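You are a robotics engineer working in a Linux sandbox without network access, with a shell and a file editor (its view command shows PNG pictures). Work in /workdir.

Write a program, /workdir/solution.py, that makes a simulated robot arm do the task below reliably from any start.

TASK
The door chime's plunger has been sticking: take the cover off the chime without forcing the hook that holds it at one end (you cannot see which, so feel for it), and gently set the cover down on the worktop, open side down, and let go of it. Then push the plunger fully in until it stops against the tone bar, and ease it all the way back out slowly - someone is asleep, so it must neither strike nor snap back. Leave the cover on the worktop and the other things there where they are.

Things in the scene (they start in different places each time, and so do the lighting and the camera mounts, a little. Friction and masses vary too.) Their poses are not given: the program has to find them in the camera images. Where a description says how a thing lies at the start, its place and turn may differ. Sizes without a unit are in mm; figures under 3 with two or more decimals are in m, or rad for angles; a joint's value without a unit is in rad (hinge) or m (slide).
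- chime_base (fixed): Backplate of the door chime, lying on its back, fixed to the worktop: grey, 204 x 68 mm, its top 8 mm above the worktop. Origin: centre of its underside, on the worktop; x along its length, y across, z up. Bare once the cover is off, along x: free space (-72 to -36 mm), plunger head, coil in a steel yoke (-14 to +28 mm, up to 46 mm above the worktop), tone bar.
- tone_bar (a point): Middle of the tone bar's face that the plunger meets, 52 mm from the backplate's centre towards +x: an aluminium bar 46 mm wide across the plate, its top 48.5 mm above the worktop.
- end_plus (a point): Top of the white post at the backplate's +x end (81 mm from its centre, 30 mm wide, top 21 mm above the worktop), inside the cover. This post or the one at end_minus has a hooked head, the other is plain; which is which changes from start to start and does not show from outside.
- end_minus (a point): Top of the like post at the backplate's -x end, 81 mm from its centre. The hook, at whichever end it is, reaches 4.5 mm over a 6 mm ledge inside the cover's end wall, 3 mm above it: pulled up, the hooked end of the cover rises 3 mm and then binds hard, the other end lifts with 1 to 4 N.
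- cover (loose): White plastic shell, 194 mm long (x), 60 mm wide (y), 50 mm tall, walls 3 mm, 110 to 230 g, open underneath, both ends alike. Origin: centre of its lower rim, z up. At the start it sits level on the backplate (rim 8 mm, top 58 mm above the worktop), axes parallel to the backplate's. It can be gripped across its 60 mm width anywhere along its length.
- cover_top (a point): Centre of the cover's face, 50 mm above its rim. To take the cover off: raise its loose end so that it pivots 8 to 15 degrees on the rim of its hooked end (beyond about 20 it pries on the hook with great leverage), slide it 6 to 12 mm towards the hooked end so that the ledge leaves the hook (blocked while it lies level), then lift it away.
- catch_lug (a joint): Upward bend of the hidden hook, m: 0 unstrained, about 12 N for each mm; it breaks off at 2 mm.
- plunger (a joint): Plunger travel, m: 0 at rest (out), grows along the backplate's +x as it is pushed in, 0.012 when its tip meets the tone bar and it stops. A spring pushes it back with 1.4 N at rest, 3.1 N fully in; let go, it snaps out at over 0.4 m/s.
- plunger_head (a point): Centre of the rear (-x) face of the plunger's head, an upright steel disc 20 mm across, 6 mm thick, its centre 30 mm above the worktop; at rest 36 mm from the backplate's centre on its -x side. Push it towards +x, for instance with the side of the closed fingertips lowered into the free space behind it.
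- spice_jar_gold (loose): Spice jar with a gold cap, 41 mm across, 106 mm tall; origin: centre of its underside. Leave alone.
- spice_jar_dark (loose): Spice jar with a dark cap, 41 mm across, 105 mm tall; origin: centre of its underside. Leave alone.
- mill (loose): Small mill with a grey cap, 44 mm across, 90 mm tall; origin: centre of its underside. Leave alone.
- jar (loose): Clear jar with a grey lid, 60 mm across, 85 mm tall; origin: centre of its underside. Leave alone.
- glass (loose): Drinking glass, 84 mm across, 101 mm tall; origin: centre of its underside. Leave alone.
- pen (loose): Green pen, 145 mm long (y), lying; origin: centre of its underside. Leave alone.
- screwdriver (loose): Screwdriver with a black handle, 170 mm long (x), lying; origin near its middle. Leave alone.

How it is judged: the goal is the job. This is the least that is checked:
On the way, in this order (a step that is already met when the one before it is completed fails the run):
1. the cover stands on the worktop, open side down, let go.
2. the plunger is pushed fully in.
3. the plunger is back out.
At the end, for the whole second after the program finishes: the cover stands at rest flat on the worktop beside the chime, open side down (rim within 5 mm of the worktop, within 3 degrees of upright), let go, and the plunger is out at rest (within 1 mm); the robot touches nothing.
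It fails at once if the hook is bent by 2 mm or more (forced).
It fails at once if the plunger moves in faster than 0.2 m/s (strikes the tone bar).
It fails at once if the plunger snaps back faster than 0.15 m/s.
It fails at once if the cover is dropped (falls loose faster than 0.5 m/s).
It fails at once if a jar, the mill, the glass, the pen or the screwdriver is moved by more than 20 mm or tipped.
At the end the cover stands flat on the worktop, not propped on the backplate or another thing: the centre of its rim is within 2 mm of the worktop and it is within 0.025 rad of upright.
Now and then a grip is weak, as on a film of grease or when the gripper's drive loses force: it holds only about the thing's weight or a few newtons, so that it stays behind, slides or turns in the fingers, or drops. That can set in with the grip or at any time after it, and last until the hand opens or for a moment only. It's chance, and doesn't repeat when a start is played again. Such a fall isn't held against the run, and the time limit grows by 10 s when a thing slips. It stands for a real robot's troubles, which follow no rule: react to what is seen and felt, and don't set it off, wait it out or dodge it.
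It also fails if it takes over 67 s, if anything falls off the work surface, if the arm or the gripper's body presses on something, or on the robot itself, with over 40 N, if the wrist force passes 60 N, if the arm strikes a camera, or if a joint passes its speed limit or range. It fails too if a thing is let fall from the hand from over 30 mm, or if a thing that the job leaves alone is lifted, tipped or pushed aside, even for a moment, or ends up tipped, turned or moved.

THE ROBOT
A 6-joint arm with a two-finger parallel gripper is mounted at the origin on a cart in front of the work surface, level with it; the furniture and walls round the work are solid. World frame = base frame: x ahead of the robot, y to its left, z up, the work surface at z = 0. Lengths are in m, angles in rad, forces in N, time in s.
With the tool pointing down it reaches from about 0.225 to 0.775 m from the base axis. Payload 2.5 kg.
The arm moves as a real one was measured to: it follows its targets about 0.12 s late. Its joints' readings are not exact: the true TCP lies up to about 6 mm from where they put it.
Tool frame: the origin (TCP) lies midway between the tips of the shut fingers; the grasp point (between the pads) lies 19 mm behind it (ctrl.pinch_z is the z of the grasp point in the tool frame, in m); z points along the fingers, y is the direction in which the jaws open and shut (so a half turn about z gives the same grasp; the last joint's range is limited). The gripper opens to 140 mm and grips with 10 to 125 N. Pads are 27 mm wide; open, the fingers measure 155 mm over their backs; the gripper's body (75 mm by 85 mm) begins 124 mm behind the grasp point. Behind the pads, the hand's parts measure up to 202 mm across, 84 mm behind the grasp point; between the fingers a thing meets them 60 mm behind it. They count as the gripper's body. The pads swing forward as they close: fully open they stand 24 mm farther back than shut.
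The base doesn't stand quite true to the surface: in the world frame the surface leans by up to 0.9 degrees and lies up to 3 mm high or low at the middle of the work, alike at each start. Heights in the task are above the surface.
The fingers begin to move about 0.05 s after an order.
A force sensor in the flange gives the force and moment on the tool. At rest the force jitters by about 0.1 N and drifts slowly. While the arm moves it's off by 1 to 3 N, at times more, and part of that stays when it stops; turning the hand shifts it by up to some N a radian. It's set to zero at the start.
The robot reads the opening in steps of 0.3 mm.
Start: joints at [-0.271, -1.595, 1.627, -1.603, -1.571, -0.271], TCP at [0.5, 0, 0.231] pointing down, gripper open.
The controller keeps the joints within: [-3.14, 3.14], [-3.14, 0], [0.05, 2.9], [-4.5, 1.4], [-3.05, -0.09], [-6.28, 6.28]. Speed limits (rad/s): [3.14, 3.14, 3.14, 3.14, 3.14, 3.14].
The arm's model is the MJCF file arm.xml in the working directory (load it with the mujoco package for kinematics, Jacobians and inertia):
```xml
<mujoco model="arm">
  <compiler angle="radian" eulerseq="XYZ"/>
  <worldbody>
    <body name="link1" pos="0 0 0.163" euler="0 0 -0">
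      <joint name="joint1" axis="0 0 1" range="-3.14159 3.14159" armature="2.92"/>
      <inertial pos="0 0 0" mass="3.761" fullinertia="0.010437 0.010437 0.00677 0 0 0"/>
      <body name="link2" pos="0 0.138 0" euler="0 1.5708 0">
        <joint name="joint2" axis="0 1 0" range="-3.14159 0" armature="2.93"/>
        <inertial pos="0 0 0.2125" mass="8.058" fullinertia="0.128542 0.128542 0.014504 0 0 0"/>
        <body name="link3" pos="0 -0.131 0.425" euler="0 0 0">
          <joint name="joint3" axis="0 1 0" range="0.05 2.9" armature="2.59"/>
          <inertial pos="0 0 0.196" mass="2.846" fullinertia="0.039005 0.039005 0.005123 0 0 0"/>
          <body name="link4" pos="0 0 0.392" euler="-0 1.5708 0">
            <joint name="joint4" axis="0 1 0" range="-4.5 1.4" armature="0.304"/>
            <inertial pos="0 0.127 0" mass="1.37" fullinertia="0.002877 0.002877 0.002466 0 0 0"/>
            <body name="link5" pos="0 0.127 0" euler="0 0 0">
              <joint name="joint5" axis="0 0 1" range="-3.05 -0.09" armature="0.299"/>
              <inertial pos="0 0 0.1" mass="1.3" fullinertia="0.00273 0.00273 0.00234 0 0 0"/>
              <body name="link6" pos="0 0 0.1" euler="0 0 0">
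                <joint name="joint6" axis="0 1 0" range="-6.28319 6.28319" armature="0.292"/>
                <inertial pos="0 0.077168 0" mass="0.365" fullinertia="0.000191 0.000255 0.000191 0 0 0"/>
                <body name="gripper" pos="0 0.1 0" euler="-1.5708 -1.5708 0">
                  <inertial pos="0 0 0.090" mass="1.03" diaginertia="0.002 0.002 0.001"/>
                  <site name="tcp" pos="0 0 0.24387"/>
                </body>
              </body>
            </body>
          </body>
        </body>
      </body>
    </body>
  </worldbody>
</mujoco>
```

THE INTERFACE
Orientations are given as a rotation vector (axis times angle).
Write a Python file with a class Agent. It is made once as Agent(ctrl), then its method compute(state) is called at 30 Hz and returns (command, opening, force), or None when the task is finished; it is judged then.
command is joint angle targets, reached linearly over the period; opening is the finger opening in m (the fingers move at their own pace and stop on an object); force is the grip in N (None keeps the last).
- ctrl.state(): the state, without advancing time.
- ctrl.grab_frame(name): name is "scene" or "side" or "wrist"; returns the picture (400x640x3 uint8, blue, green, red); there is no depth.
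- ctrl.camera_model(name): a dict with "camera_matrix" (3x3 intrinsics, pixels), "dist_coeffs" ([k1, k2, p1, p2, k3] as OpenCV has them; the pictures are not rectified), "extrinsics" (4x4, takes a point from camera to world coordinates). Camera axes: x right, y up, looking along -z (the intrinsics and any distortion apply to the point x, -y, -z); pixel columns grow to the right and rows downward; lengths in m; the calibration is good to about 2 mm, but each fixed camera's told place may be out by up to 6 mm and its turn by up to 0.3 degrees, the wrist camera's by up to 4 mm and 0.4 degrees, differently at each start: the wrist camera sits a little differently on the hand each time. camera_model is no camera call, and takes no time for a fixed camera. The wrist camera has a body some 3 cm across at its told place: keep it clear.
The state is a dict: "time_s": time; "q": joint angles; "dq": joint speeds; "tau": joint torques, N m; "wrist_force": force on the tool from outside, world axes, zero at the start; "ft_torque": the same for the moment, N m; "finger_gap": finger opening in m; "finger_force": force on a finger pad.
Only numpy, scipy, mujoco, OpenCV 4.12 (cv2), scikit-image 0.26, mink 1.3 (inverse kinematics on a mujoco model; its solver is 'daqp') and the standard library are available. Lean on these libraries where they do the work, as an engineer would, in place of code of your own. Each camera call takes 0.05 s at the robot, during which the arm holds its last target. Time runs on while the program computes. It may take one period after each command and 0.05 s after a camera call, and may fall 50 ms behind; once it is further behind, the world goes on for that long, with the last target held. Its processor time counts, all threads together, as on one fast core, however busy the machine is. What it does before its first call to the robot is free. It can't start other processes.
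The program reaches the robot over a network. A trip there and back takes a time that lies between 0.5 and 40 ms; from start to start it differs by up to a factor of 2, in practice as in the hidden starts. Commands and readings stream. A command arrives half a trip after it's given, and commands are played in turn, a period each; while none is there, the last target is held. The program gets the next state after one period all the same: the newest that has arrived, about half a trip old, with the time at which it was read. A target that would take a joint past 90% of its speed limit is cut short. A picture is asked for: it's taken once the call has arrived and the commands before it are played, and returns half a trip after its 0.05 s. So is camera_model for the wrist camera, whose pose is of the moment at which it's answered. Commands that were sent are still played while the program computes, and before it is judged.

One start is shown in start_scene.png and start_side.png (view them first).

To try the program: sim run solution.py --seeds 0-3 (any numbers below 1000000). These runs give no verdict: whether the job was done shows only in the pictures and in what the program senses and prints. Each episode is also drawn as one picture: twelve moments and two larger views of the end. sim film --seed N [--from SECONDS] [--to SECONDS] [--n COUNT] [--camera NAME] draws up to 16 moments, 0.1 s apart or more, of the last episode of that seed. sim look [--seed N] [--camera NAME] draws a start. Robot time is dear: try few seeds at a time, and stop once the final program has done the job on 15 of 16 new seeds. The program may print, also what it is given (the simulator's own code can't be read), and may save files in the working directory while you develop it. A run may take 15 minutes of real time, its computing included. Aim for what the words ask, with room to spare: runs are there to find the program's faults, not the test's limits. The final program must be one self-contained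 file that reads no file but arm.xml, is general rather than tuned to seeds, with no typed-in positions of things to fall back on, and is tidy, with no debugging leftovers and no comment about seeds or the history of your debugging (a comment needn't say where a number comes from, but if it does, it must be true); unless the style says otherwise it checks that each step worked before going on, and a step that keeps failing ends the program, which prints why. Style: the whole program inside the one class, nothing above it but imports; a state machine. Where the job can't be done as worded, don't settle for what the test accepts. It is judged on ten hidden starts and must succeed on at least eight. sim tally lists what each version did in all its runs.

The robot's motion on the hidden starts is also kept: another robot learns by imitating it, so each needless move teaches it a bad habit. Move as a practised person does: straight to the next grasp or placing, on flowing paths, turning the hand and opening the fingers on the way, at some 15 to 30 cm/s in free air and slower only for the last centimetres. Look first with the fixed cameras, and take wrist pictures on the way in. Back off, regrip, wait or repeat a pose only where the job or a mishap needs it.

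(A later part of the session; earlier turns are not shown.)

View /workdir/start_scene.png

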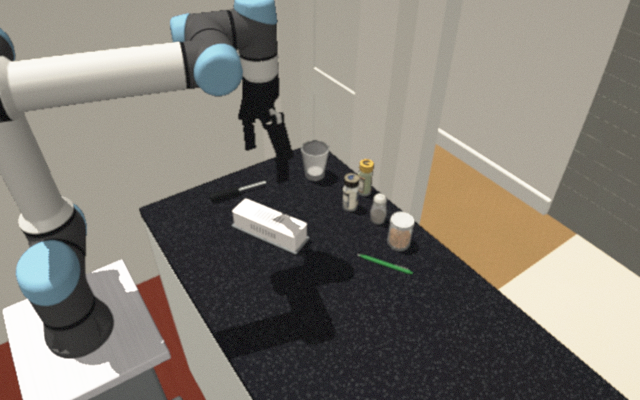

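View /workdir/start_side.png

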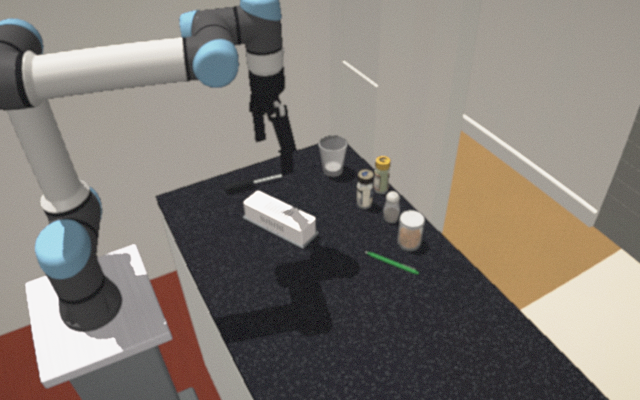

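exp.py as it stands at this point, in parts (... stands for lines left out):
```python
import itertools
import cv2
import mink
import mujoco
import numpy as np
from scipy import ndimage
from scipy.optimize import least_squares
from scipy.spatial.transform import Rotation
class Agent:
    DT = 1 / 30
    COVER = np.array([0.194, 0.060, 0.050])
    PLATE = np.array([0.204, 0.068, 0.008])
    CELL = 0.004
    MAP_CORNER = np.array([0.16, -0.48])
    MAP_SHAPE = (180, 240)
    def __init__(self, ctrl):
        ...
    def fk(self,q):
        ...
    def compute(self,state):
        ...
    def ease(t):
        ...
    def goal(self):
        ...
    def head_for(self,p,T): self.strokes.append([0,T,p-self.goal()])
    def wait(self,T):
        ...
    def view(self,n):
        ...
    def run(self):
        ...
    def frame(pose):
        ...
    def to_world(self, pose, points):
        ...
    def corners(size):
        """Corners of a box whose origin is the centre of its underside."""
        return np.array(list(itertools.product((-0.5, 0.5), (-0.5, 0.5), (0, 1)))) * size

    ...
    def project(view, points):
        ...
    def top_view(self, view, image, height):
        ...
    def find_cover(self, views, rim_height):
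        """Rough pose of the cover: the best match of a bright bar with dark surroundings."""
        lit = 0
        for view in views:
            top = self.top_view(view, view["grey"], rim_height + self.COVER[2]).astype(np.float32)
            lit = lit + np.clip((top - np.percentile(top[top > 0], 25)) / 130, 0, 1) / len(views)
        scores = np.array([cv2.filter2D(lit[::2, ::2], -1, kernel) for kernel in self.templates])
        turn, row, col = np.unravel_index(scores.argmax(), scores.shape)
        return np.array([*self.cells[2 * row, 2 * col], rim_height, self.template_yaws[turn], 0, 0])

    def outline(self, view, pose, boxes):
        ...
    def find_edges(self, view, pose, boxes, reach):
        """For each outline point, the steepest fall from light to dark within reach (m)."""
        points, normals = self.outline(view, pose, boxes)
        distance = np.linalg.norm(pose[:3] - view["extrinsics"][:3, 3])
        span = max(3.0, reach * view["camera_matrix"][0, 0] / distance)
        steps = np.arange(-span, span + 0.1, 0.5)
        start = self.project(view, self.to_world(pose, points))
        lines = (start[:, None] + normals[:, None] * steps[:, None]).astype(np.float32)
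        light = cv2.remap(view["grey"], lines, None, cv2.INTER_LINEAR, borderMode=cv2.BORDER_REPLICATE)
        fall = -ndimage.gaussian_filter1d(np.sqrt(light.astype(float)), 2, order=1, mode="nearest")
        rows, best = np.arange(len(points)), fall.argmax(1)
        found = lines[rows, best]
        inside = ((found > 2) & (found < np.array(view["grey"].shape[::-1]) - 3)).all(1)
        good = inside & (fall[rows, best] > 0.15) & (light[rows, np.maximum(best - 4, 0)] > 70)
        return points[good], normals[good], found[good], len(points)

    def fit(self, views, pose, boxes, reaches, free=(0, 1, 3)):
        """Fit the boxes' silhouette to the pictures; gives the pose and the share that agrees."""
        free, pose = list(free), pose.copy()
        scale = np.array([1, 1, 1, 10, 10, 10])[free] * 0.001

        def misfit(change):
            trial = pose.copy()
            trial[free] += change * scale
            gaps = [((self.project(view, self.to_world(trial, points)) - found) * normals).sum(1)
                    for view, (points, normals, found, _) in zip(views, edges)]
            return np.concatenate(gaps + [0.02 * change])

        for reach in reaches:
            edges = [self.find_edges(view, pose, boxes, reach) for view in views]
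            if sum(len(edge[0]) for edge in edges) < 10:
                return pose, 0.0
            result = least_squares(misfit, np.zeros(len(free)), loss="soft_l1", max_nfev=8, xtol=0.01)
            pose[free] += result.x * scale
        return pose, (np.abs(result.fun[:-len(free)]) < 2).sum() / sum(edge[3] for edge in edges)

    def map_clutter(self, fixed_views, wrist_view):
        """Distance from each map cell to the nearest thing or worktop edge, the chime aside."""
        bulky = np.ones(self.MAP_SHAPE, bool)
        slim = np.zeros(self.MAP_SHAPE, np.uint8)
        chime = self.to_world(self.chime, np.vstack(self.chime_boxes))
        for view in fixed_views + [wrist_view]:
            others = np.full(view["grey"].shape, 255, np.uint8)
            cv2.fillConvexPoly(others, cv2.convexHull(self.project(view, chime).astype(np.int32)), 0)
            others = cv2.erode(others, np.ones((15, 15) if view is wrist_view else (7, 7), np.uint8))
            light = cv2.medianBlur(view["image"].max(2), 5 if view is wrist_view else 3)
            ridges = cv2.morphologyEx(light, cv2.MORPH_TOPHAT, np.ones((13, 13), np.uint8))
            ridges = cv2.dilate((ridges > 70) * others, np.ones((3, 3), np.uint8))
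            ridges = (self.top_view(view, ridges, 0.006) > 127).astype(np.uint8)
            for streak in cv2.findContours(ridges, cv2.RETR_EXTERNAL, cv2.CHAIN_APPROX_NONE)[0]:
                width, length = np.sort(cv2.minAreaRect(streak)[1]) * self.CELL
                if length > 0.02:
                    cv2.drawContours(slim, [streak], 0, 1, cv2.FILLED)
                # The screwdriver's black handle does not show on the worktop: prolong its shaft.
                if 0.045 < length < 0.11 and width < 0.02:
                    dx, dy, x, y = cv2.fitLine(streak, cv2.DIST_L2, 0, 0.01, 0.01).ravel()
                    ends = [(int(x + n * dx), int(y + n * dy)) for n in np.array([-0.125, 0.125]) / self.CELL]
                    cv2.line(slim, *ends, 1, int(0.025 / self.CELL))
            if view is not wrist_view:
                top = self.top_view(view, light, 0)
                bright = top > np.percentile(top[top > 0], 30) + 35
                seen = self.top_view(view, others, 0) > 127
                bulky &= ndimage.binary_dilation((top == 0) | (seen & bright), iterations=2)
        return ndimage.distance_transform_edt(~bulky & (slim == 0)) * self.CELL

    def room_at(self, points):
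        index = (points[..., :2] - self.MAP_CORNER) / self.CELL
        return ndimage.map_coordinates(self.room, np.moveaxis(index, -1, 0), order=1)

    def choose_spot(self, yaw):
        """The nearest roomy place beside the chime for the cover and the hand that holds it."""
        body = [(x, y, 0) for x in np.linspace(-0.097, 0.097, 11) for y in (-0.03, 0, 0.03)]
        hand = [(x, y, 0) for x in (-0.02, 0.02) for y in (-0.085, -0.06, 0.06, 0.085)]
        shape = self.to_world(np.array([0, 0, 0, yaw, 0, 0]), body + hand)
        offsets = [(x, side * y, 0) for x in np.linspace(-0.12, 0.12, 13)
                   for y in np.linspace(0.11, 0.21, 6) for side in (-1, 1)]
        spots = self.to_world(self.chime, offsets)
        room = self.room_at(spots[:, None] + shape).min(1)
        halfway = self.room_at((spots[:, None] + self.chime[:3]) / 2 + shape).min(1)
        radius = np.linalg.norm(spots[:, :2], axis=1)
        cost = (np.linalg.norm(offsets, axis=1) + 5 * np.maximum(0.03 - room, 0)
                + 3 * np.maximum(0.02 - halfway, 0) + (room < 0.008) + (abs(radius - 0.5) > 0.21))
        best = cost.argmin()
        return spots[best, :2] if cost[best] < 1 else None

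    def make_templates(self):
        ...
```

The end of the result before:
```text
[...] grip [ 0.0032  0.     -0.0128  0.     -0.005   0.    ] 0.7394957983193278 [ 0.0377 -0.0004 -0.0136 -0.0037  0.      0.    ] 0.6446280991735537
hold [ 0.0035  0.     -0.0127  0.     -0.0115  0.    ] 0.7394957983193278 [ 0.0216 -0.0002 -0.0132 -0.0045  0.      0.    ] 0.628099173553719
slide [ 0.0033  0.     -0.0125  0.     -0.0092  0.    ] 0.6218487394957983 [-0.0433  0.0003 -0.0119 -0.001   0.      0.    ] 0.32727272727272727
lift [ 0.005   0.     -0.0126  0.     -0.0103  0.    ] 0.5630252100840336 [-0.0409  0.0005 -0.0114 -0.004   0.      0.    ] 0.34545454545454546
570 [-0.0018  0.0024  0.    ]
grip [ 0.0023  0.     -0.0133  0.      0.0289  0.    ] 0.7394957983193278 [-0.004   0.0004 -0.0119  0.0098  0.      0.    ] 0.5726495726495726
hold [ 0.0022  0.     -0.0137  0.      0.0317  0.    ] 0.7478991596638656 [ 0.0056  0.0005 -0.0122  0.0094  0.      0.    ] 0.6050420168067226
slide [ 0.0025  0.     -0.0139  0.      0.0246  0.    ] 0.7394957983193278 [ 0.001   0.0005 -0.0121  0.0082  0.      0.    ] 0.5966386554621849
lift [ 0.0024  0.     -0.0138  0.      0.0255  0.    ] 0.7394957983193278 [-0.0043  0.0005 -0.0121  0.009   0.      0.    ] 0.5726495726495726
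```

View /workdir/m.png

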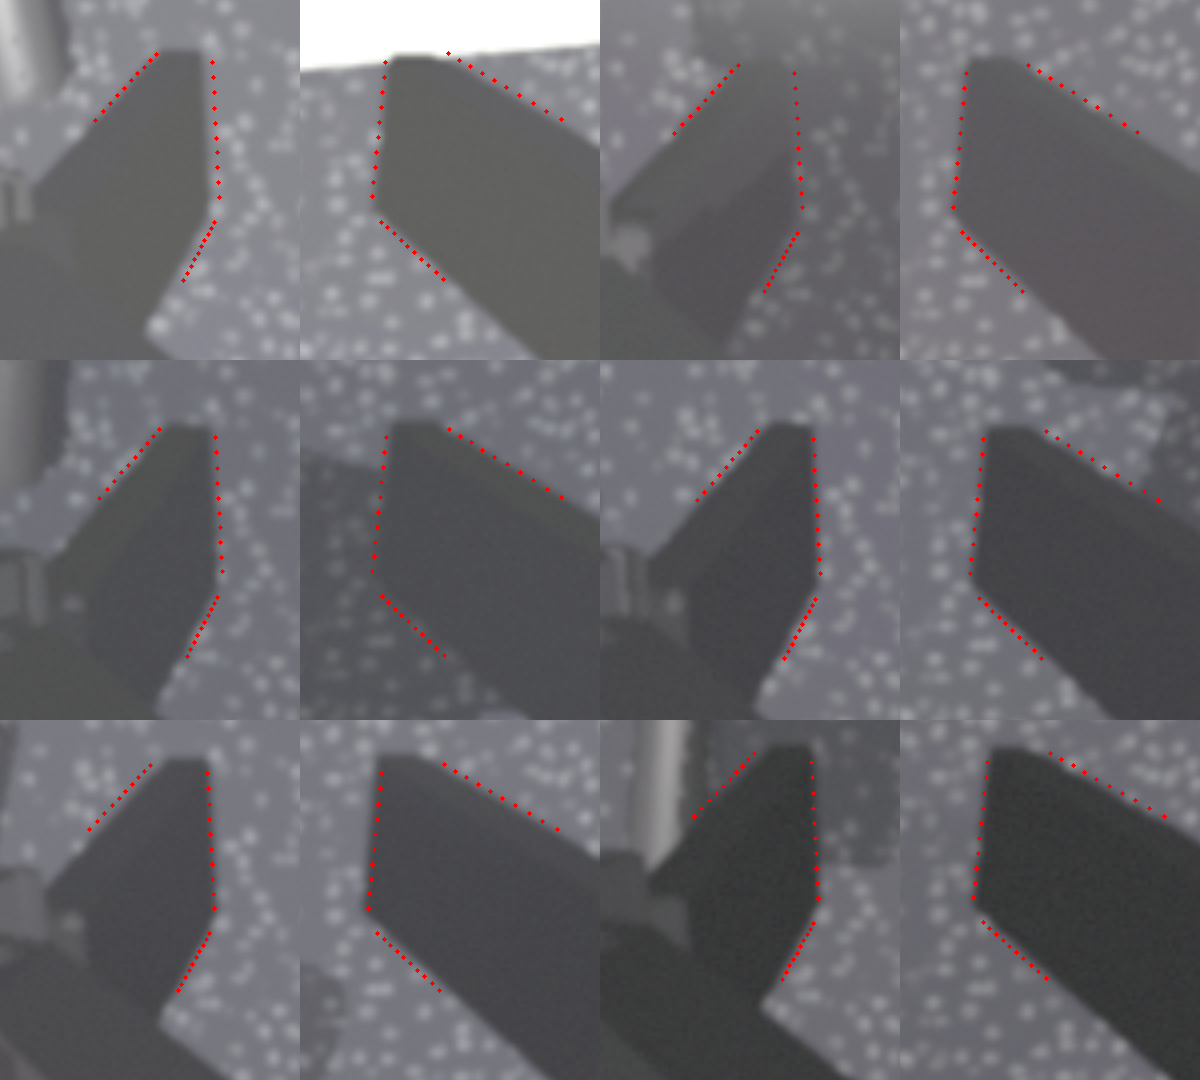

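```bash
cd /workdir; cat > solution.py <<'E'
import itertools

import cv2
import mink
import mujoco
import numpy as np
from scipy import ndimage, signal
from scipy.optimize import least_squares
from scipy.spatial.transform import Rotation


class Agent:
    """Takes the cover off a door chime, sets it down, and works the plunger in and out.

    A state machine: each state is a generator that yields once a control period and returns
    the name of the next state. Motion is a sum of overlapping minimum-jerk strokes.
    A pose is (x, y, z, yaw, pitch, roll); the hand's frame is the tool's with z pointing up.
    """

    DT = 1 / 30
    MAX_TRIES = 6
    UP = np.array([0, 0, 1.0, 0, 0, 0])

    # The chime
    COVER = np.array([0.194, 0.060, 0.050])
    PLATE = np.array([0.204, 0.068, 0.008])
    HEAD_X = -0.036
    PLUNGER_TRAVEL = 0.012
    TILT = np.radians(11.5)
    SLIDE = 0.009

    # The hand
    PAD = np.array([0.027, 0.0075])     # width, thickness
    SENSOR_HEIGHT = 0.344               # from the TCP up to the point that moments are read about
    OPEN, CLOSED_ON_COVER = 0.095, 0.05
    GRIP_FORCE = 40.0
    GRIP_HEIGHT = 0.014                 # TCP above the cover's rim
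    HOVER = 0.085                       # TCP above the grip, for the close look
    CARRY_HEIGHT = 0.062                # cover's rim above the worktop
    PUSH_HEIGHT = 0.022                 # TCP above the worktop
    PUSH_GAP = 0.006                    # between the fingers' side and the plunger's head

    # The map of the space in reach
    CELL = 0.004
    MAP_CORNER = np.array([0.16, -0.48])
    MAP_SHAPE = (180, 240)

    def __init__(self, ctrl):
        cv2.setNumThreads(1)
        self.ctrl = ctrl
        model = mujoco.MjModel.from_xml_path("arm.xml")
        self.measured_arm = mink.Configuration(model)
        self.commanded_arm = mink.Configuration(model)
        self.tcp_task = mink.FrameTask("tcp", "site", position_cost=1.0, orientation_cost=0.5)
        self.limits = [mink.ConfigurationLimit(model)]

        self.cover_box = self.corners(self.COVER)
        self.plate_box = self.corners(self.PLATE)
        self.chime_boxes = [self.cover_box + (0, 0, self.PLATE[2]), self.plate_box]
        self.cells = np.moveaxis(np.indices(self.MAP_SHAPE), 0, -1) * self.CELL + self.MAP_CORNER
        self.template_yaws = np.radians(np.arange(0, 180, 7.5))
        self.templates = np.array([self.cover_template(yaw) for yaw in self.template_yaws])

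        self.target = None          # commanded pose of the hand
        self.strokes = []
        self.opening = 0.14
        self.wrenches = []
        self.wrench_zero = np.zeros(6)

        self.wrist_camera = None    # the wrist camera's model, in the hand's frame
        self.fixed_cameras = {}
        self.chime = None           # pose of the backplate, up to a half turn
        self.facing = 0             # +1 or -1: the plunger goes in along this x of self.chime
        self.cover = None           # where the cover was last seen or put
        self.undisturbed = True     # the cover has not been handled yet
        self.room = None            # map of the distance to other things
        self.in_hand = None         # pose of the cover in the hand
        self.in_hand_seen = None    # the same as last read from the wrist picture
        self.hook_side = 0

        self.states = {state.__name__: state for state in (
            self.look, self.approach, self.grip, self.feel, self.tilt, self.slide, self.lift,
            self.carry, self.set_down, self.release, self.put_back, self.survey,
            self.find_plunger, self.reach_plunger, self.push, self.ease_out, self.withdraw)}
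        self.tries = dict.fromkeys(self.states, 0)
        self.enter("look")

    # ------------------------------------------------------------------ state machine

    def compute(self, state):
        self.sense(state)
        while self.steps is not None:
            try:
                next(self.steps)
                return self.next_joint_target(), self.opening, self.GRIP_FORCE
            except StopIteration as finished:
                self.enter(finished.value)
        return None

    def enter(self, name):
        self.stage, self.steps = name, None
        if name is not None:
            self.tries[name] += 1
            if self.tries[name] > self.MAX_TRIES:
                self.give_up(f"the step '{name}' keeps failing")
            else:
                self.steps = self.states[name]()

    def mishap(self, what, next_state):
        print(f"{self.state['time_s']:.1f} s, {self.stage}: {what}")
        return next_state

    def give_up(self, why):
        print(f"Giving up: {why}.")

    # ------------------------------------------------------------------ states: the cover

    def look(self):
        """Find the chime and the free worktop, and calibrate the wrist camera on the fingertips."""
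        self.fixed_cameras = {name: self.ctrl.camera_model(name) for name in ("scene", "side")}
        fixed = [self.picture(name) for name in self.fixed_cameras]
        rough = self.find_cover(fixed, self.PLATE[2]) - self.UP * self.PLATE[2]
        chime, agreement = self.fit(fixed, rough, self.chime_boxes, (0.02, 0.01))
        if agreement < 0.5:
            yield
            return self.mishap("the chime is not to be seen", "look")
        wrist = self.calibrate_wrist_camera()
        self.chime = self.chime_in_fixed_views = self.aligned(chime)
        self.room = self.map_clutter(fixed, wrist)
        if self.choose_spot() is None:
            return self.give_up("there is no room for the cover beside the chime")
        chime, agreement = self.fit([wrist], self.chime, self.chime_boxes, (0.02, 0.006))
        if agreement > 0.6:
            self.chime = chime
        self.cover = self.chime + self.UP * self.PLATE[2]
        return "approach"

    def approach(self):
        """Swing in over the cover and down astride it, correcting from a picture on the way."""
        self.opening = self.OPEN
        if self.undisturbed:
            duration = self.head_for(self.grip_pose() + self.UP * self.HOVER)
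            yield from self.wait(duration - 0.25)
            self.head_for(self.grip_pose(), 1.05)
            yield from self.wait(0.2)
            chime, agreement = self.fit([self.picture("wrist")], self.chime, self.chime_boxes,
                                        (0.02, 0.006, 0.004), free=(0, 1, 2, 3))
            if agreement < 0.5 or abs(chime[2]) > 0.012:
                self.halt()
                return self.mishap("the cover is not where it was seen", "look")
            self.chime, self.cover = chime, chime + self.UP * self.PLATE[2]
            self.head_for(self.grip_pose(), 0.4)
        else:
            hover = self.compose(self.grip_pose(), self.UP * 0.06)
            yield from self.wait(self.head_for(hover) - 0.2)
            self.head_for(self.grip_pose(), 1.3)
        self.tare()
        if not (yield from self.finish_strokes(max_force=12)):
            return self.mishap("the fingers met something", "survey")
        return "grip"

    def grip(self):
        """Close on the cover, giving way sideways so as not to push it against the works."""
        self.opening = self.COVER[1] + 0.012
        yield from self.wait(0.17)
        self.tare()
        self.undisturbed = False
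        for _ in range(30):
            self.opening = max(self.opening - 0.08 * self.DT, self.CLOSED_ON_COVER)
            self.give_way(1)
            yield
            if self.opening == self.CLOSED_ON_COVER and self.holding():
                break
        else:
            return self.mishap("no firm grip on the cover", "survey")
        self.in_hand = self.relative(self.hand, self.cover) * (1, 0, 1, 0, 1, 0)
        self.in_hand_seen = self.see_in_hand(self.in_hand)[0]
        return "feel"

    def feel(self):
        """Raise the cover slowly until the hook binds: the moment tells at which end it is."""
        self.seat = self.target.copy()
        while self.target[2] - self.seat[2] < 0.009:
            self.target[2] += 0.005 * self.DT
            self.give_way(1)
            yield
            force, moment = self.wrench(4)
            pull, lever = -force[2], moment[1] + self.SENSOR_HEIGHT * force[0]
            if not self.holding():
                return self.mishap("the grip gave way", "put_back")
            if pull > 5.5 and abs(lever) > 0.4:
                self.hook_side = np.sign(lever)
                return "tilt"
            if pull > 11:
                return self.mishap("the cover binds, but not at an end", "put_back")
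        if self.slipped():
            return self.mishap("the cover stayed behind", "put_back")
        return "lift"

    def tilt(self):
        """Let the hooked end down again and raise the loose end about its rim."""
        rim = self.to_world(self.in_hand, (self.hook_side * self.COVER[0] / 2, 0, 0))
        raised = self.target[2] - self.seat[2]
        self.add_stroke(-self.UP * min(raised, 0.0048), 0.65)
        turn = self.hook_side * self.TILT + self.chime[4] - self.cover[4]
        for share in np.diff(self.ease(np.linspace(0, 1, 43))):
            pivot = self.to_world(self.target, rim)
            self.target[4] += share * turn
            self.target[:3] += pivot - self.to_world(self.target, rim)
            self.give_way(1, 2)
            yield
            if not self.holding() or self.force[2] < -12 or np.linalg.norm(self.force) > 20:
                self.halt()
                return self.mishap("the cover does not pivot", "put_back")
        if self.slipped():
            return self.mishap("the cover turned in the fingers", "put_back")
        return "slide"

    def slide(self):
        """Slide the tilted cover towards the hooked end, then try that the ledge is free."""
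        duration = 0.9
        self.add_stroke(self.along_chime(self.hook_side * self.SLIDE), duration)
        for _ in range(round(duration / self.DT) - 3):
            self.give_way(1, 2)
            yield
            if not self.holding() or abs(self.force[0]) > 8:
                self.halt()
                return self.mishap("the cover does not slide", "put_back")
        for speed in np.linspace(0.005, 0.018, 13):
            self.target[2] += speed * self.DT
            yield
            if self.force[2] < -7:
                self.halt()
                return self.mishap("the ledge is still under the hook", "put_back")
        return "lift"

    def lift(self):
        """Lift the cover clear of the works, levelling it on the way."""
        cover = self.compose(self.goal(), self.in_hand)
        cover[2] = max(self.chime[2] + self.CARRY_HEIGHT, cover[2] + 0.012)
        cover[4:] = 0
        self.head_for(self.hand_for(cover), 0.7)
        if not (yield from self.finish_strokes(max_force=10, early=0.13, holding=True)):
            return self.mishap("the cover did not come away", "put_back")
        if self.slipped():
            return self.mishap("the cover slipped in the fingers", "put_back")
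        return "carry"

    def carry(self):
        """Take the cover over to the free place beside the chime."""
        self.cover = self.choose_spot()
        height = self.compose(self.goal(), self.in_hand)[2] - self.cover[2]
        duration = self.head_for(self.hand_for(self.cover + self.UP * height))
        if not (yield from self.finish_strokes(max_force=12, early=0.25 * duration, holding=True)):
            return self.mishap("the cover was lost on the way", "survey")
        return "set_down"

    def set_down(self):
        """Lower the cover, level however it now lies in the hand, until it touches."""
        margin = 0.008 if self.slipped() or self.tries["grip"] > 1 else 0.004
        self.head_for(self.hand_for(self.cover + self.UP * margin), 0.8)
        if not (yield from self.finish_strokes(max_force=10, early=0.1, holding=True)):
            return self.mishap("the cover came down early", "set_down" if self.holding() else "survey")
        yield from self.lower_until_touch(margin + 0.008)
        return "release"

    def release(self):
        """Let go, and check that the cover stands where it was put."""
        self.opening = self.COVER[1] + 0.025
        yield from self.wait(0.2)
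        self.last_view = self.picture("wrist")
        expected = self.compose(self.hand, self.in_hand)
        seen, agreement = self.see_in_hand(self.in_hand_seen, self.last_view)
        if agreement < 0.4 or self.differ(seen, self.in_hand_seen) or abs(expected[2] - self.cover[2]) > 0.006:
            return self.mishap("the cover may not stand flat", "survey")
        return "find_plunger"

    # ------------------------------------------------------------------ states: after a slip

    def put_back(self):
        """Lower the cover onto the chime again, so that it can be let go and gripped anew."""
        self.halt()
        yield from self.wait(0.2)
        if self.state["finger_gap"] > self.COVER[1] - 0.005:
            self.slipped()
            self.cover = self.compose(self.target, self.in_hand)
            self.cover[2], self.cover[4:] = self.chime[2] + self.PLATE[2], 0
            goal = self.hand_for(self.cover + self.UP * 0.002)
            self.head_for(goal, 0.4 + abs(goal[2] - self.target[2]) / 0.03)
            if (yield from self.finish_strokes(max_force=7)):
                yield from self.lower_until_touch(0.005)
        return "survey"

    def survey(self):
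        """Let go, back off and see how the cover lies now."""
        self.opening = self.OPEN
        yield from self.wait(0.3)
        above = self.goal() * (1, 1, 0, 1, 0, 0) + self.UP * 0.15
        self.add_stroke(self.UP * (above[2] - self.goal()[2]), 0.9)
        yield from self.wait(0.35)
        self.opening = 0.14
        yield from self.wait(self.head_for(above, 0.55) + 0.15)
        self.last_view = self.picture("wrist")
        cover, agreement = self.locate_cover(self.last_view)
        if agreement < 0.5:
            return self.mishap("the cover is not to be seen", "survey")
        self.cover = self.aligned(cover)
        if self.frame(cover)[2, 2] < np.cos(np.radians(50)):
            return self.give_up("the cover has fallen on its side")
        return "find_plunger" if self.stands_beside_chime(self.cover) else "approach"

    # ------------------------------------------------------------------ states: the plunger

    def find_plunger(self):
        """Tell which way the plunger points, while the fingers rise clear of the cover."""
        self.facing = self.see_facing(self.last_view)
        rise = self.chime[2] + 0.075 - self.goal()[2]
        if rise > 0:
            self.add_stroke(self.UP * rise, 0.6)
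            yield from self.wait(0.37)
        if self.facing == 0:
            self.opening = 0.14
            yield from self.wait(self.head_for(self.chime + self.UP * 0.11) + 0.1)
            self.last_view = self.picture("wrist")
            return self.mishap("the coil was hidden", "find_plunger")
        return "reach_plunger"

    def reach_plunger(self):
        """Shut the fingers and lower them into the free space behind the plunger's head."""
        behind = self.HEAD_X - self.PUSH_GAP - self.PAD[0] / 2
        start = self.chime + self.along_chime(self.facing * behind) + self.UP * self.PUSH_HEIGHT
        duration = self.head_for(start + self.UP * (0.075 - self.PUSH_HEIGHT))
        yield from self.wait(0.2)
        self.opening = 0.0
        yield from self.wait(duration - 0.5)
        self.tare()
        self.head_for(start + self.UP * 0.03, 0.5)
        yield from self.wait(0.23)
        self.head_for(start, 0.85)
        if not (yield from self.finish_strokes(max_force=8)):
            yield from self.wait(self.head_for(start + self.UP * 0.06))
            return self.give_up("the space behind the plunger is not free")
        yield from self.wait(0.13)
        return "push"

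    def push(self):
        """Push the plunger in, ever more slowly, until it stops against the tone bar."""
        self.tare()
        start, self.pushed = self.hand.copy(), 0.0
        full = self.PUSH_GAP + self.PLUNGER_TRAVEL
        while self.plunger_force() < 6 and self.pushed < full + 0.008:
            speed = np.interp(self.pushed, (0, 0.002, full - 0.009, full - 0.003), (0.005, 0.016, 0.016, 0.004))
            self.target += self.along_chime(self.facing * speed * self.DT)
            self.pushed += speed * self.DT
            yield
        yield from self.wait(0.15)
        travel = np.linalg.norm((self.hand - start)[:2])
        self.was_fully_in = self.plunger_force() > 5 and travel > full - 0.005
        return "ease_out"

    def ease_out(self):
        """Draw back slowly; the spring must keep the head on the fingers until it is out."""
        start, following = self.hand.copy(), 0.0
        duration = self.add_stroke(self.along_chime(-self.facing * min(self.pushed, 0.018)), 2.2)
        for _ in range(round(duration / self.DT)):
            yield
            if self.plunger_force() > 0.7:
                following = np.linalg.norm((self.hand - start)[:2])
        if not self.was_fully_in:
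            return self.mishap("the plunger did not stop at the tone bar", "push")
        if following < self.PLUNGER_TRAVEL - 0.002:
            return self.mishap("the plunger did not follow all the way out", "push")
        return "withdraw"

    def withdraw(self):
        yield from self.wait(self.add_stroke(self.UP * 0.06, 0.7) + 0.1)
        print("Done: the cover stands on the worktop and the plunger went fully in and out.")

    # ------------------------------------------------------------------ poses

    @staticmethod
    def frame(pose):
        return Rotation.from_euler("ZYX", pose[3:]).as_matrix()

    @staticmethod
    def pose_of(position, rotation):
        return np.concatenate([position, Rotation.from_matrix(rotation).as_euler("ZYX")])

    def to_world(self, pose, points):
        return np.asarray(points) @ self.frame(pose).T + pose[:3]

    def compose(self, outer, inner):
        return self.pose_of(self.to_world(outer, inner[:3]), self.frame(outer) @ self.frame(inner))

    def relative(self, outer, pose):
        rotation = self.frame(outer).T
        return self.pose_of(rotation @ (pose - outer)[:3], rotation @ self.frame(pose))

    def aligned(self, pose):
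        """Of the two half turns of a symmetric thing, the one nearer to the hand's yaw."""
        turns = round((self.target[3] - pose[3]) / np.pi)
        sign = (-1) ** turns
        return np.array([*pose[:3], pose[3] + turns * np.pi, sign * pose[4], sign * pose[5]])

    def along_chime(self, distance):
        return np.concatenate([self.frame(self.chime)[:, 0] * distance, np.zeros(3)])

    def grip_pose(self):
        return self.compose(self.cover, self.UP * self.GRIP_HEIGHT)

    def hand_for(self, cover):
        """The pose of the hand that puts the held cover at the given pose."""
        return self.compose(cover, self.relative(self.in_hand, np.zeros(6)))

    @staticmethod
    def corners(size):
        """Corners of a box whose origin is the centre of its underside."""
        return np.array(list(itertools.product((-0.5, 0.5), (-0.5, 0.5), (0, 1)))) * size

    # ------------------------------------------------------------------ motion

    @staticmethod
    def ease(share):
        share = np.clip(share, 0, 1)
        return share ** 3 * (10 - 15 * share + 6 * share ** 2)

    def add_stroke(self, change, duration):
        self.strokes.append({"change": change, "duration": duration, "time": 0.0})
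        return duration

    def goal(self):
        """Where the hand ends up once the strokes under way are done."""
        return self.target + sum(s["change"] * (1 - self.ease(s["time"] / s["duration"])) for s in self.strokes)

    def head_for(self, pose, duration=None):
        change = pose - self.goal()
        change[3] = (change[3] + np.pi) % (2 * np.pi) - np.pi
        if duration is None:
            duration = max(0.5, 0.3 + np.linalg.norm(change[:3]) / 0.22, np.abs(change[3:]).max() / 1.05)
        return self.add_stroke(change, duration)

    def halt(self):
        """Drop the strokes under way and stay where the hand is."""
        self.strokes = []
        self.head_for(self.hand, 0.1)

    def wait(self, duration):
        for _ in range(round(duration / self.DT)):
            yield

    def finish_strokes(self, max_force, early=0.0, holding=False):
        """Play the strokes until `early` s before their end; False if something got in the way."""
        while any(s["duration"] - s["time"] > early for s in self.strokes):
            yield
            dropped = holding and self.state["finger_gap"] < self.COVER[1] - 0.005
            if dropped or np.linalg.norm(self.force) > max_force:
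                self.halt()
                return False
        return True

    def lower_until_touch(self, depth):
        for _ in range(round(depth / 0.006 / self.DT)):
            if self.force[2] > 1.5:
                return
            self.target[2] -= 0.006 * self.DT
            yield

    def give_way(self, *axes):
        """Yield to forces beyond a dead band, along the given axes of the levelled hand."""
        excess = self.force - np.clip(self.force, (-1.5, -1.5, -3.5), (1.5, 1.5, 2.0))
        speed = np.zeros(3)
        speed[list(axes)] = np.clip(0.0005 * excess[list(axes)], -0.006, 0.006)
        self.target[:3] += self.heading @ speed * self.DT

    def next_joint_target(self):
        for stroke in self.strokes:
            done = self.ease(stroke["time"] / stroke["duration"])
            stroke["time"] += self.DT
            self.target += stroke["change"] * (self.ease(stroke["time"] / stroke["duration"]) - done)
        self.strokes = [s for s in self.strokes if s["time"] < s["duration"]]
        tool = mink.SO3.from_matrix(self.frame(self.target) * (1, -1, -1))
        self.tcp_task.set_target(mink.SE3.from_rotation_and_translation(tool, self.target[:3]))
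        for _ in range(2):
            speed = mink.solve_ik(self.commanded_arm, [self.tcp_task], self.DT, "daqp", 1e-9, limits=self.limits)
            self.commanded_arm.integrate_inplace(speed, self.DT)
        return self.commanded_arm.q.copy()

    # ------------------------------------------------------------------ touch

    def hand_transform(self, joints):
        self.measured_arm.update(np.asarray(joints))
        return self.measured_arm.get_transform_frame_to_world("tcp", "site").as_matrix() * (1, -1, -1, 1)

    def sense(self, state):
        self.state = state
        transform = self.hand_transform(state["q"])
        self.hand = self.pose_of(transform[:3, 3], transform[:3, :3])
        self.heading = self.frame(self.hand * (1, 1, 1, 1, 0, 0))
        if self.target is None:
            self.target = self.hand.copy()
            self.commanded_arm.update(np.asarray(state["q"]))
        self.wrenches = self.wrenches[-4:] + [np.concatenate([state["wrist_force"], state["ft_torque"]])]
        self.force = self.wrench(1)[0]

    def wrench(self, samples):
        """Mean force and moment since the last tare, along the axes of the levelled hand."""
        return (np.mean(self.wrenches[-samples:], 0) - self.wrench_zero).reshape(2, 3) @ self.heading

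    def tare(self):
        self.wrench_zero = np.mean(self.wrenches[-3:], 0)
        self.force = self.wrench(1)[0]

    def plunger_force(self):
        """The push on the plunger, taken from the moment, which is the steadier reading."""
        return self.facing * self.wrench(1)[1][1] / self.SENSOR_HEIGHT

    def holding(self):
        return (abs(self.state["finger_gap"] - self.COVER[1]) < 0.005
                and self.state["finger_force"] > 0.4 * self.GRIP_FORCE)

    # ------------------------------------------------------------------ vision: pictures

    def picture(self, name):
        """A picture, with the model of its camera at the moment it was taken."""
        image = self.ctrl.grab_frame(name)
        view = dict(self.fixed_cameras.get(name) or self.wrist_camera, image=image,
                    grey=cv2.medianBlur(cv2.cvtColor(image, cv2.COLOR_BGR2GRAY), 3))
        if name == "wrist":
            state = self.ctrl.state()
            view["extrinsics"] = self.hand_transform(state["q"] - 0.05 * state["dq"]) @ view["extrinsics"]
        return view

    def calibrate_wrist_camera(self):
        """Shift the wrist camera's model so that the open fingertips are seen where they are."""
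        if self.wrist_camera is not None:
            return self.picture("wrist")
        camera = dict(self.ctrl.camera_model("wrist"))
        hand = self.hand_transform(self.state["q"])
        camera["extrinsics"] = np.linalg.inv(hand) @ camera["extrinsics"]
        self.wrist_camera = camera
        view = self.picture("wrist")
        front, inner, tip = self.PAD[0] / 2, self.state["finger_gap"] / 2, 0.025
        points, outward = [], []
        for side, share in itertools.product((-1, 1), np.linspace(0.1, 0.9, 10)):
            points += [(front * (2 * share - 1), side * inner, tip),
                       (front, side * (inner + self.PAD[1]), tip + 0.035 * share),
                       (-front, side * inner, tip + 0.025 * share)]
            outward += [(0, -side, 0), (1, 0, 0), (-1, 0, 0)]
        steps = np.linspace(-0.007, 0.007, 29)
        shifts = np.array(list(itertools.product(steps, steps, [0])))
        light = np.log(cv2.GaussianBlur(view["grey"].astype(np.float32), (0, 0), 0.8) + 5)
        outside, inside = (self.sample(camera, light, shifts[:, None] + points + gap * np.array(outward))
                           for gap in (0.001, -0.001))
        contrast = np.clip(outside - inside, -0.3, 0.4).mean(1)
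        if contrast.max() > 0.1:
            camera["extrinsics"][:3, 3] -= shifts[contrast.argmax()]
        return dict(view, extrinsics=hand @ camera["extrinsics"])

    @staticmethod
    def project(view, points):
        pose, matrix = view["extrinsics"], view["camera_matrix"]
        rays = (points.reshape(-1, 3) - pose[:3, 3]) @ pose[:3, :3] * (1, -1, -1)
        flat = rays[:, :2] / np.maximum(rays[:, 2:], 0.01)
        radius2 = np.minimum(flat[:, :1] ** 2 + flat[:, 1:] ** 2, 1.5)
        pixels = flat * (1 + view["dist_coeffs"][0] * radius2) * np.diag(matrix)[:2] + matrix[:2, 2]
        return pixels.reshape(points.shape[:-1] + (2,))

    def sample(self, view, image, grid):
        """The image's values at a grid of points in space."""
        return cv2.remap(image, self.project(view, grid).astype(np.float32), None, cv2.INTER_LINEAR)

    def top_view(self, view, image, height):
        return self.sample(view, image, np.dstack([self.cells, np.full(self.MAP_SHAPE, height)]))

    # ------------------------------------------------------------------ vision: the chime

    def cover_template(self, yaw):
        """A filter for every other map cell: the cover's top against a ring around it."""
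        x, y = (np.indices((35, 35)) - 17) * 2 * self.CELL
        along, across = x * np.cos(yaw) + y * np.sin(yaw), y * np.cos(yaw) - x * np.sin(yaw)
        outside = np.maximum(abs(along) - self.COVER[0] / 2, abs(across) - self.COVER[1] / 2)
        top, ring = outside < 0, (outside > 0) & (outside < 0.03)
        return (top / top.sum() - ring / ring.sum()).astype(np.float32)

    def find_cover(self, views, rim_height):
        """Rough pose of the cover: the best match of a bright bar with dark surroundings."""
        lit = 0
        for view in views:
            top = self.top_view(view, view["grey"], rim_height + self.COVER[2])[::2, ::2].astype(np.float32)
            lit = lit + np.clip((top - np.percentile(top[top > 0], 25)) / 130, 0, 1)
        scores = signal.fftconvolve(np.pad(lit, 17)[None], self.templates, "valid", axes=(1, 2))
        turn, row, col = np.unravel_index(scores.argmax(), scores.shape)
        return np.array([*self.cells[2 * row, 2 * col], rim_height, self.template_yaws[turn], 0, 0])

    def outline(self, view, pose, boxes, backdrop):
        """Silhouette points of boxes at a pose, but for those before the backdrop, and their normals."""
        solids = [self.to_world(pose, box) for box in boxes] + list(backdrop)
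        pixels = [self.project(view, solid).astype(np.float32) for solid in solids]
        hulls = [cv2.convexHull(p, returnPoints=False).ravel() for p in pixels]
        points, normals = [], []
        for box, own, hull in zip(boxes, pixels, hulls):
            for a, b in zip(hull, np.roll(hull, -1)):
                along = own[b] - own[a]
                length = np.linalg.norm(along)
                for share in np.linspace(0.12, 0.88, min(int(length / 7), 30)):
                    spot = (own[a] + share * along).tolist()
                    if all(p is own or cv2.pointPolygonTest(p[h], spot, False) < 0 for p, h in zip(pixels, hulls)):
                        points.append(box[a] + share * (box[b] - box[a]))
                        normals.append(np.array([along[1], -along[0]]) / length)
        return np.reshape(points, (-1, 3)), np.reshape(normals, (-1, 2))

    def find_edges(self, view, pose, points, normals, reach):
        """For each outline point, the steepest fall from light to dark within reach (m)."""
        distance = np.linalg.norm(pose[:3] - view["extrinsics"][:3, 3])
        span = max(3.0, reach * view["camera_matrix"][0, 0] / distance)
        start = self.project(view, self.to_world(pose, points))
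        lines = start[:, None] + normals[:, None] * np.arange(-span, span + 0.1, 0.5)[:, None]
        light = ndimage.map_coordinates(view["grey"], lines.T[::-1], float, order=1, mode="nearest").T
        fall = -ndimage.gaussian_filter1d(np.sqrt(light), 2, order=1, mode="nearest")
        rows, best = np.arange(len(points)), fall.argmax(1)
        found = lines[rows, best]
        inside = ((found > 2) & (found < np.array(view["grey"].shape[::-1]) - 3)).all(1)
        good = inside & (fall[rows, best] > 0.15) & (light[rows, np.maximum(best - 4, 0)] > 60)
        return points[good], normals[good], found[good]

    def fit(self, views, pose, boxes, reaches, free=(0, 1, 3), backdrop=()):
        """Fit the boxes' silhouette to the pictures; gives the pose and the share that agrees."""
        free, pose = list(free), pose.copy()
        scale = np.array([1, 1, 1, 10, 10, 30])[free] * 0.001

        def misfit(change):
            trial = pose.copy()
            trial[free] += change * scale
            gaps = [((self.project(view, self.to_world(trial, points)) - found) * normals).sum(1)
                    for view, (points, normals, found) in zip(views, edges)]
            return np.concatenate(gaps + [0.1 * change])

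        for reach in reaches:
            outlines = [self.outline(view, pose, boxes, backdrop) for view in views]
            edges = [self.find_edges(view, pose, *outline, reach) for view, outline in zip(views, outlines)]
            if sum(len(points) for points, _, _ in edges) < 10:
                return pose, 0.0
            result = least_squares(misfit, np.zeros(len(free)), loss="soft_l1", max_nfev=10, xtol=0.01)
            pose[free] += result.x * scale
        agreeing = (np.abs(result.fun[:-len(free)]) < 2).sum()
        return pose, agreeing / sum(len(points) for points, _ in outlines)

    def see_in_hand(self, guess, view=None):
        """The cover's pose between the pads, as the wrist camera shows it."""
        view = dict(view or self.picture("wrist"), extrinsics=self.wrist_camera["extrinsics"])
        return self.fit([view], guess, [self.cover_box], (0.012, 0.004), free=(0, 2, 4))

    @staticmethod
    def differ(pose, other):
        change = np.abs(pose - other)
        return change[0] > 0.005 or change[2] > 0.003 or change[4] > np.radians(2.5)

    def slipped(self):
        """Whether the cover has moved in the fingers; if so, its new pose in the hand is noted."""
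        seen, agreement = self.see_in_hand(self.in_hand_seen)
        if agreement < 0.3:
            return True
        if not self.differ(seen, self.in_hand_seen):
            return False
        self.in_hand = self.in_hand + seen - self.in_hand_seen
        self.in_hand_seen = seen
        return True

    def locate_cover(self, wrist):
        """The full pose of a cover that was dropped or put back, from all three cameras."""
        views = [wrist]
        for name in self.fixed_cameras:
            view = self.picture(name)
            view["extrinsics"] = view["extrinsics"].copy()
            view["extrinsics"][:3, 3] += (self.chime - self.chime_in_fixed_views)[:3]
            views.append(view)
        plate = [self.to_world(self.chime, self.plate_box)]
        guesses = [self.cover] + [self.find_cover(views, height) for height in (0.005, 0.035)]
        fits = [self.fit(views, guess, [self.cover_box], (0.025, 0.015, 0.008, 0.004), range(6), plate)
                for guess in guesses]
        return max(fits, key=lambda fit: fit[1])

    def stands_beside_chime(self, cover):
        seen_from_chime = self.relative(self.chime, cover)
        rim = self.to_world(seen_from_chime, self.cover_box)[:, :2].astype(np.float32)
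        plate = cv2.convexHull(self.plate_box[:, :2].astype(np.float32) * 1000 * (1.03, 1.1)).astype(np.float32)
        overlap = cv2.intersectConvexConvex(cv2.convexHull(rim * 1000), plate)[0]
        return overlap == 0 and abs(seen_from_chime[2]) < 0.008

    def see_facing(self, view):
        """The copper coil lies off centre, towards the tone bar: +1 or -1 for that end, 0 if unclear."""
        def copper_less_grey(x_from, x_to):
            x, y = np.meshgrid(np.linspace(x_from, x_to, 8), np.linspace(-0.006, 0.006, 8))
            grid = self.to_world(self.chime, np.dstack([x, y, np.full_like(x, 0.041)]))
            blue, _, red = np.moveaxis(self.sample(view, view["image"], grid).astype(float), -1, 0)
            return np.mean((red > 45) * np.where(red > 1.4 * blue, 1, -1))

        ahead, behind = copper_less_grey(0.014, 0.021), copper_less_grey(-0.021, -0.014)
        if copper_less_grey(0, 0.006) < 0.3 or abs(ahead - behind) < 0.7:
            return 0
        return int(np.sign(ahead - behind))

    # ------------------------------------------------------------------ vision: free space

E
python3 - <<'E'
v=open('/workdir/vision.txt').read()
a=v.index("    def map_clutter");b=v.index("    def choose_spot")
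s=open('/workdir/solution.py').read()+v[a:b]+'''    def choose_spot(self):
        """The cover's pose at the nearest place beside the chime with room for it and the hand."""
        body = [(x, y, 0) for x in np.linspace(-0.097, 0.097, 11) for y in (-0.03, 0, 0.03)]
        hand = [(x, y, 0) for x in (-0.02, 0.02) for y in (-0.085, -0.06, 0.06, 0.085)]
        shape = np.array(body + hand) @ self.frame(self.chime).T
        offsets = [(x, side * y, 0) for x in np.linspace(-0.12, 0.12, 13)
                   for y in np.linspace(0.11, 0.21, 6) for side in (-1, 1)]
        spots = self.to_world(self.chime, offsets)
        room = self.room_at(spots[:, None] + shape).min(1)
        halfway = self.room_at((spots[:, None] + self.chime[:3]) / 2 + shape).min(1)
        radius = np.linalg.norm(spots[:, :2], axis=1)
        cost = (np.linalg.norm(offsets, axis=1) + 5 * np.maximum(0.035 - room, 0)
                + 3 * np.maximum(0.02 - halfway, 0) + 0.02 * radius)
        cost[(room < 0.012) | (radius < 0.3) | (radius > 0.72)] = np.inf
        return np.concatenate([spots[cost.argmin()], self.chime[3:]]) if cost.min() < np.inf else None
'''
open('/workdir/solution.py','w').write(s)
E
cat > devtail.txt <<'E'


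import pickle
Base = Agent
class Agent(Base):
    def __init__(s, ctrl):
        s.log=[];s.pics=[];s.notes=[];s.state={'time_s':0}
        super().__init__(ctrl)
    def enter(s,name):
        s.notes.append(f"{name}@{s.state['time_s']:.1f}")
        if name=='tilt':
            f,m=s.wrench(4);s.notes.append(f"[pull {-f[2]:.1f} lever {m[1]+.344*f[0]:.2f} My {m[1]:.2f} rise {(s.target[2]-s.seat[2])*1e3:.1f}]")
        if name=='feel': s.notes.append(f"[F {np.round(s.force,1)}]")
        if name=='release': s.notes.append(f"[dz {(s.compose(s.hand,s.in_hand)[2]-s.cover[2])*1e3:.1f}]")
        if name=='ease_out': s.notes.append(f"[pushed {s.pushed*1e3:.1f} F {s.plunger_force():.1f}]")
        super().enter(name)
    def fit(s,*a,**k):
        p,g=super().fit(*a,**k)
        if s.stage!='survey': s.notes.append('{%s %.2f}'%(' '.join('%.1f'%x for x in (p*([1e3]*3+[57.3]*3))[[0,2,4] if k.get('free')==(0,2,4) else [0,1,2,3]]),g))
        return p,g
    def locate_cover(s,w):
        p,g=super().locate_cover(w);s.notes.append(f"<{np.round(s.relative(s.chime,p)*([1e3]*3+[57.3]*3),1)} {g:.2f}>");return p,g
    def picture(s,n):
        v=super().picture(n);s.pics.append((s.stage,n,v,s.state['time_s'],None));return v
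    def inject(s,out): return out
    def compute(s,st):
        out=super().compute(st)
        s.log.append((s.stage or 'end',st,s.hand,s.target.copy(),*s.wrench(1)))
        if out is None or st['time_s']>64:
            tag=f"{s.chime_in_fixed_views[0]*1e3:.0f}_{s.chime_in_fixed_views[1]*1e3:.0f}"
            pickle.dump((s.log,s.pics),open(f'/workdir/data/r_{tag}.pkl','wb'))
            pickle.dump({k:getattr(s,k) for k in('chime','chime_in_fixed_views','fixed_cameras','wrist_camera','cover','room','facing','target')},open(f'/workdir/data/s_{tag}.pkl','wb'))
            print(tag,'facing',s.facing,' '.join(s.notes));return None
        return s.inject(out)
E
cat solution.py devtail.txt > dev.py; sim run dev.py --seeds 0-2
```

```text
seed 0: ran (18.81 s, 0.07 s of it while the program computed)
  peaks (forces smoothed over 0.04 s; joint_speed as a share of its limit): {'wrist_N': 10.64, 'joint_speed': 0.38}
  printed:
    Done: the cover stands on the worktop and the plunger went fully in and out.
    619_-147 facing 1 look@0.0 {619.4 -146.8 0.0 40.9 0.88} {622.9 -153.2 0.0 40.3 0.95} approach@0.0 {621.8 -153.1 6.0 40.5 0.97} grip@2.5 {0.2 -16.0 -0.4 0.60} feel@3.0 [F [0.3 0.  4. ]] tilt@4.1 [pull 5.7 lever -0.43 My -0.20 rise 5.5] {-0.2 -15.9 0.1 0.67} slide@5.5 lift@6.8 {0.8 -16.0 -0.4 0.71} carry@7.4 set_down@8.1 {-0.4 -16.8 0.6 0.69} release@9.7 [dz 0.2] {-0.1 -14.5 -0.1 0.78} find_plunger@9.9 reach_plunger@10.3 push@12.1 ease_out@14.5 [pushed 18.7 F 8.3] withdraw@16.7 None@17.5
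seed 1: stopped at 0.96 s: the program stopped with an error, or used up its computing time (0.96 s)
  peaks (forces smoothed over 0.04 s; joint_speed as a share of its limit): {'wrist_N': 0.02, 'joint_speed': 0.0}
  printed:
    Traceback (most recent call last):
      File "/workdir/dev.py", line 782, in compute
        tag=f"{s.chime_in_fixed_views[0]*1e3:.0f}_{s.chime_in_fixed_views[1]*1e3:.0f}"
               ^^^^^^^^^^^^^^^^^^^^^^
    AttributeError: 'Agent' object has no attribute 'chime_in_fixed_views'
    0.2 s, look: the chime is not to be seen
    0.3 s, look: the chime is not to be seen
    0.5 s, look: the chime is not to be seen
    0.6 s, look: the chime is not to be seen
    0.8 s, look: the chime is not to be seen
    1.0 s, look: the chime is not to be seen
    Giving up: the step 'look' keeps failing.
seed 2: ran (19.01 s)
  peaks (forces smoothed over 0.04 s; joint_speed as a share of its limit): {'wrist_N': 9.83, 'joint_speed': 0.55}
  printed:
    10.9 s, find_plunger: the coil was hidden
    Done: the cover stands on the worktop and the plunger went fully in and out.
    600_51 facing 1 look@0.0 {599.8 50.8 0.0 64.6 1.00} {597.7 36.5 0.0 65.0 0.93} approach@0.0 {598.8 37.6 3.2 65.6 0.99} grip@2.2 {0.6 -13.7 -2.2 0.60} feel@2.6 [F [-0.2 -0.   3.1]] tilt@3.8 [pull 5.6 lever -0.43 My -0.17 rise 5.3] {0.5 -13.9 -2.0 0.66} slide@5.2 lift@6.4 {1.9 -13.8 -2.4 0.68} carry@7.0 set_down@7.7 {0.2 -14.7 -1.5 0.72} release@9.3 [dz -0.2] {0.8 -12.8 -2.5 0.78} find_plunger@9.5 find_plunger@10.9 reach_plunger@10.9 push@12.5 ease_out@14.7 [pushed 17.9 F 8.1] withdraw@16.9 None@17.7
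seed 0 drawn, picture: /workdir/pics/film_11_0.png
seed 1 drawn, picture: /workdir/pics/film_11_1.png
seed 2 drawn, picture: /workdir/pics/film_11_2.png
3 run
```

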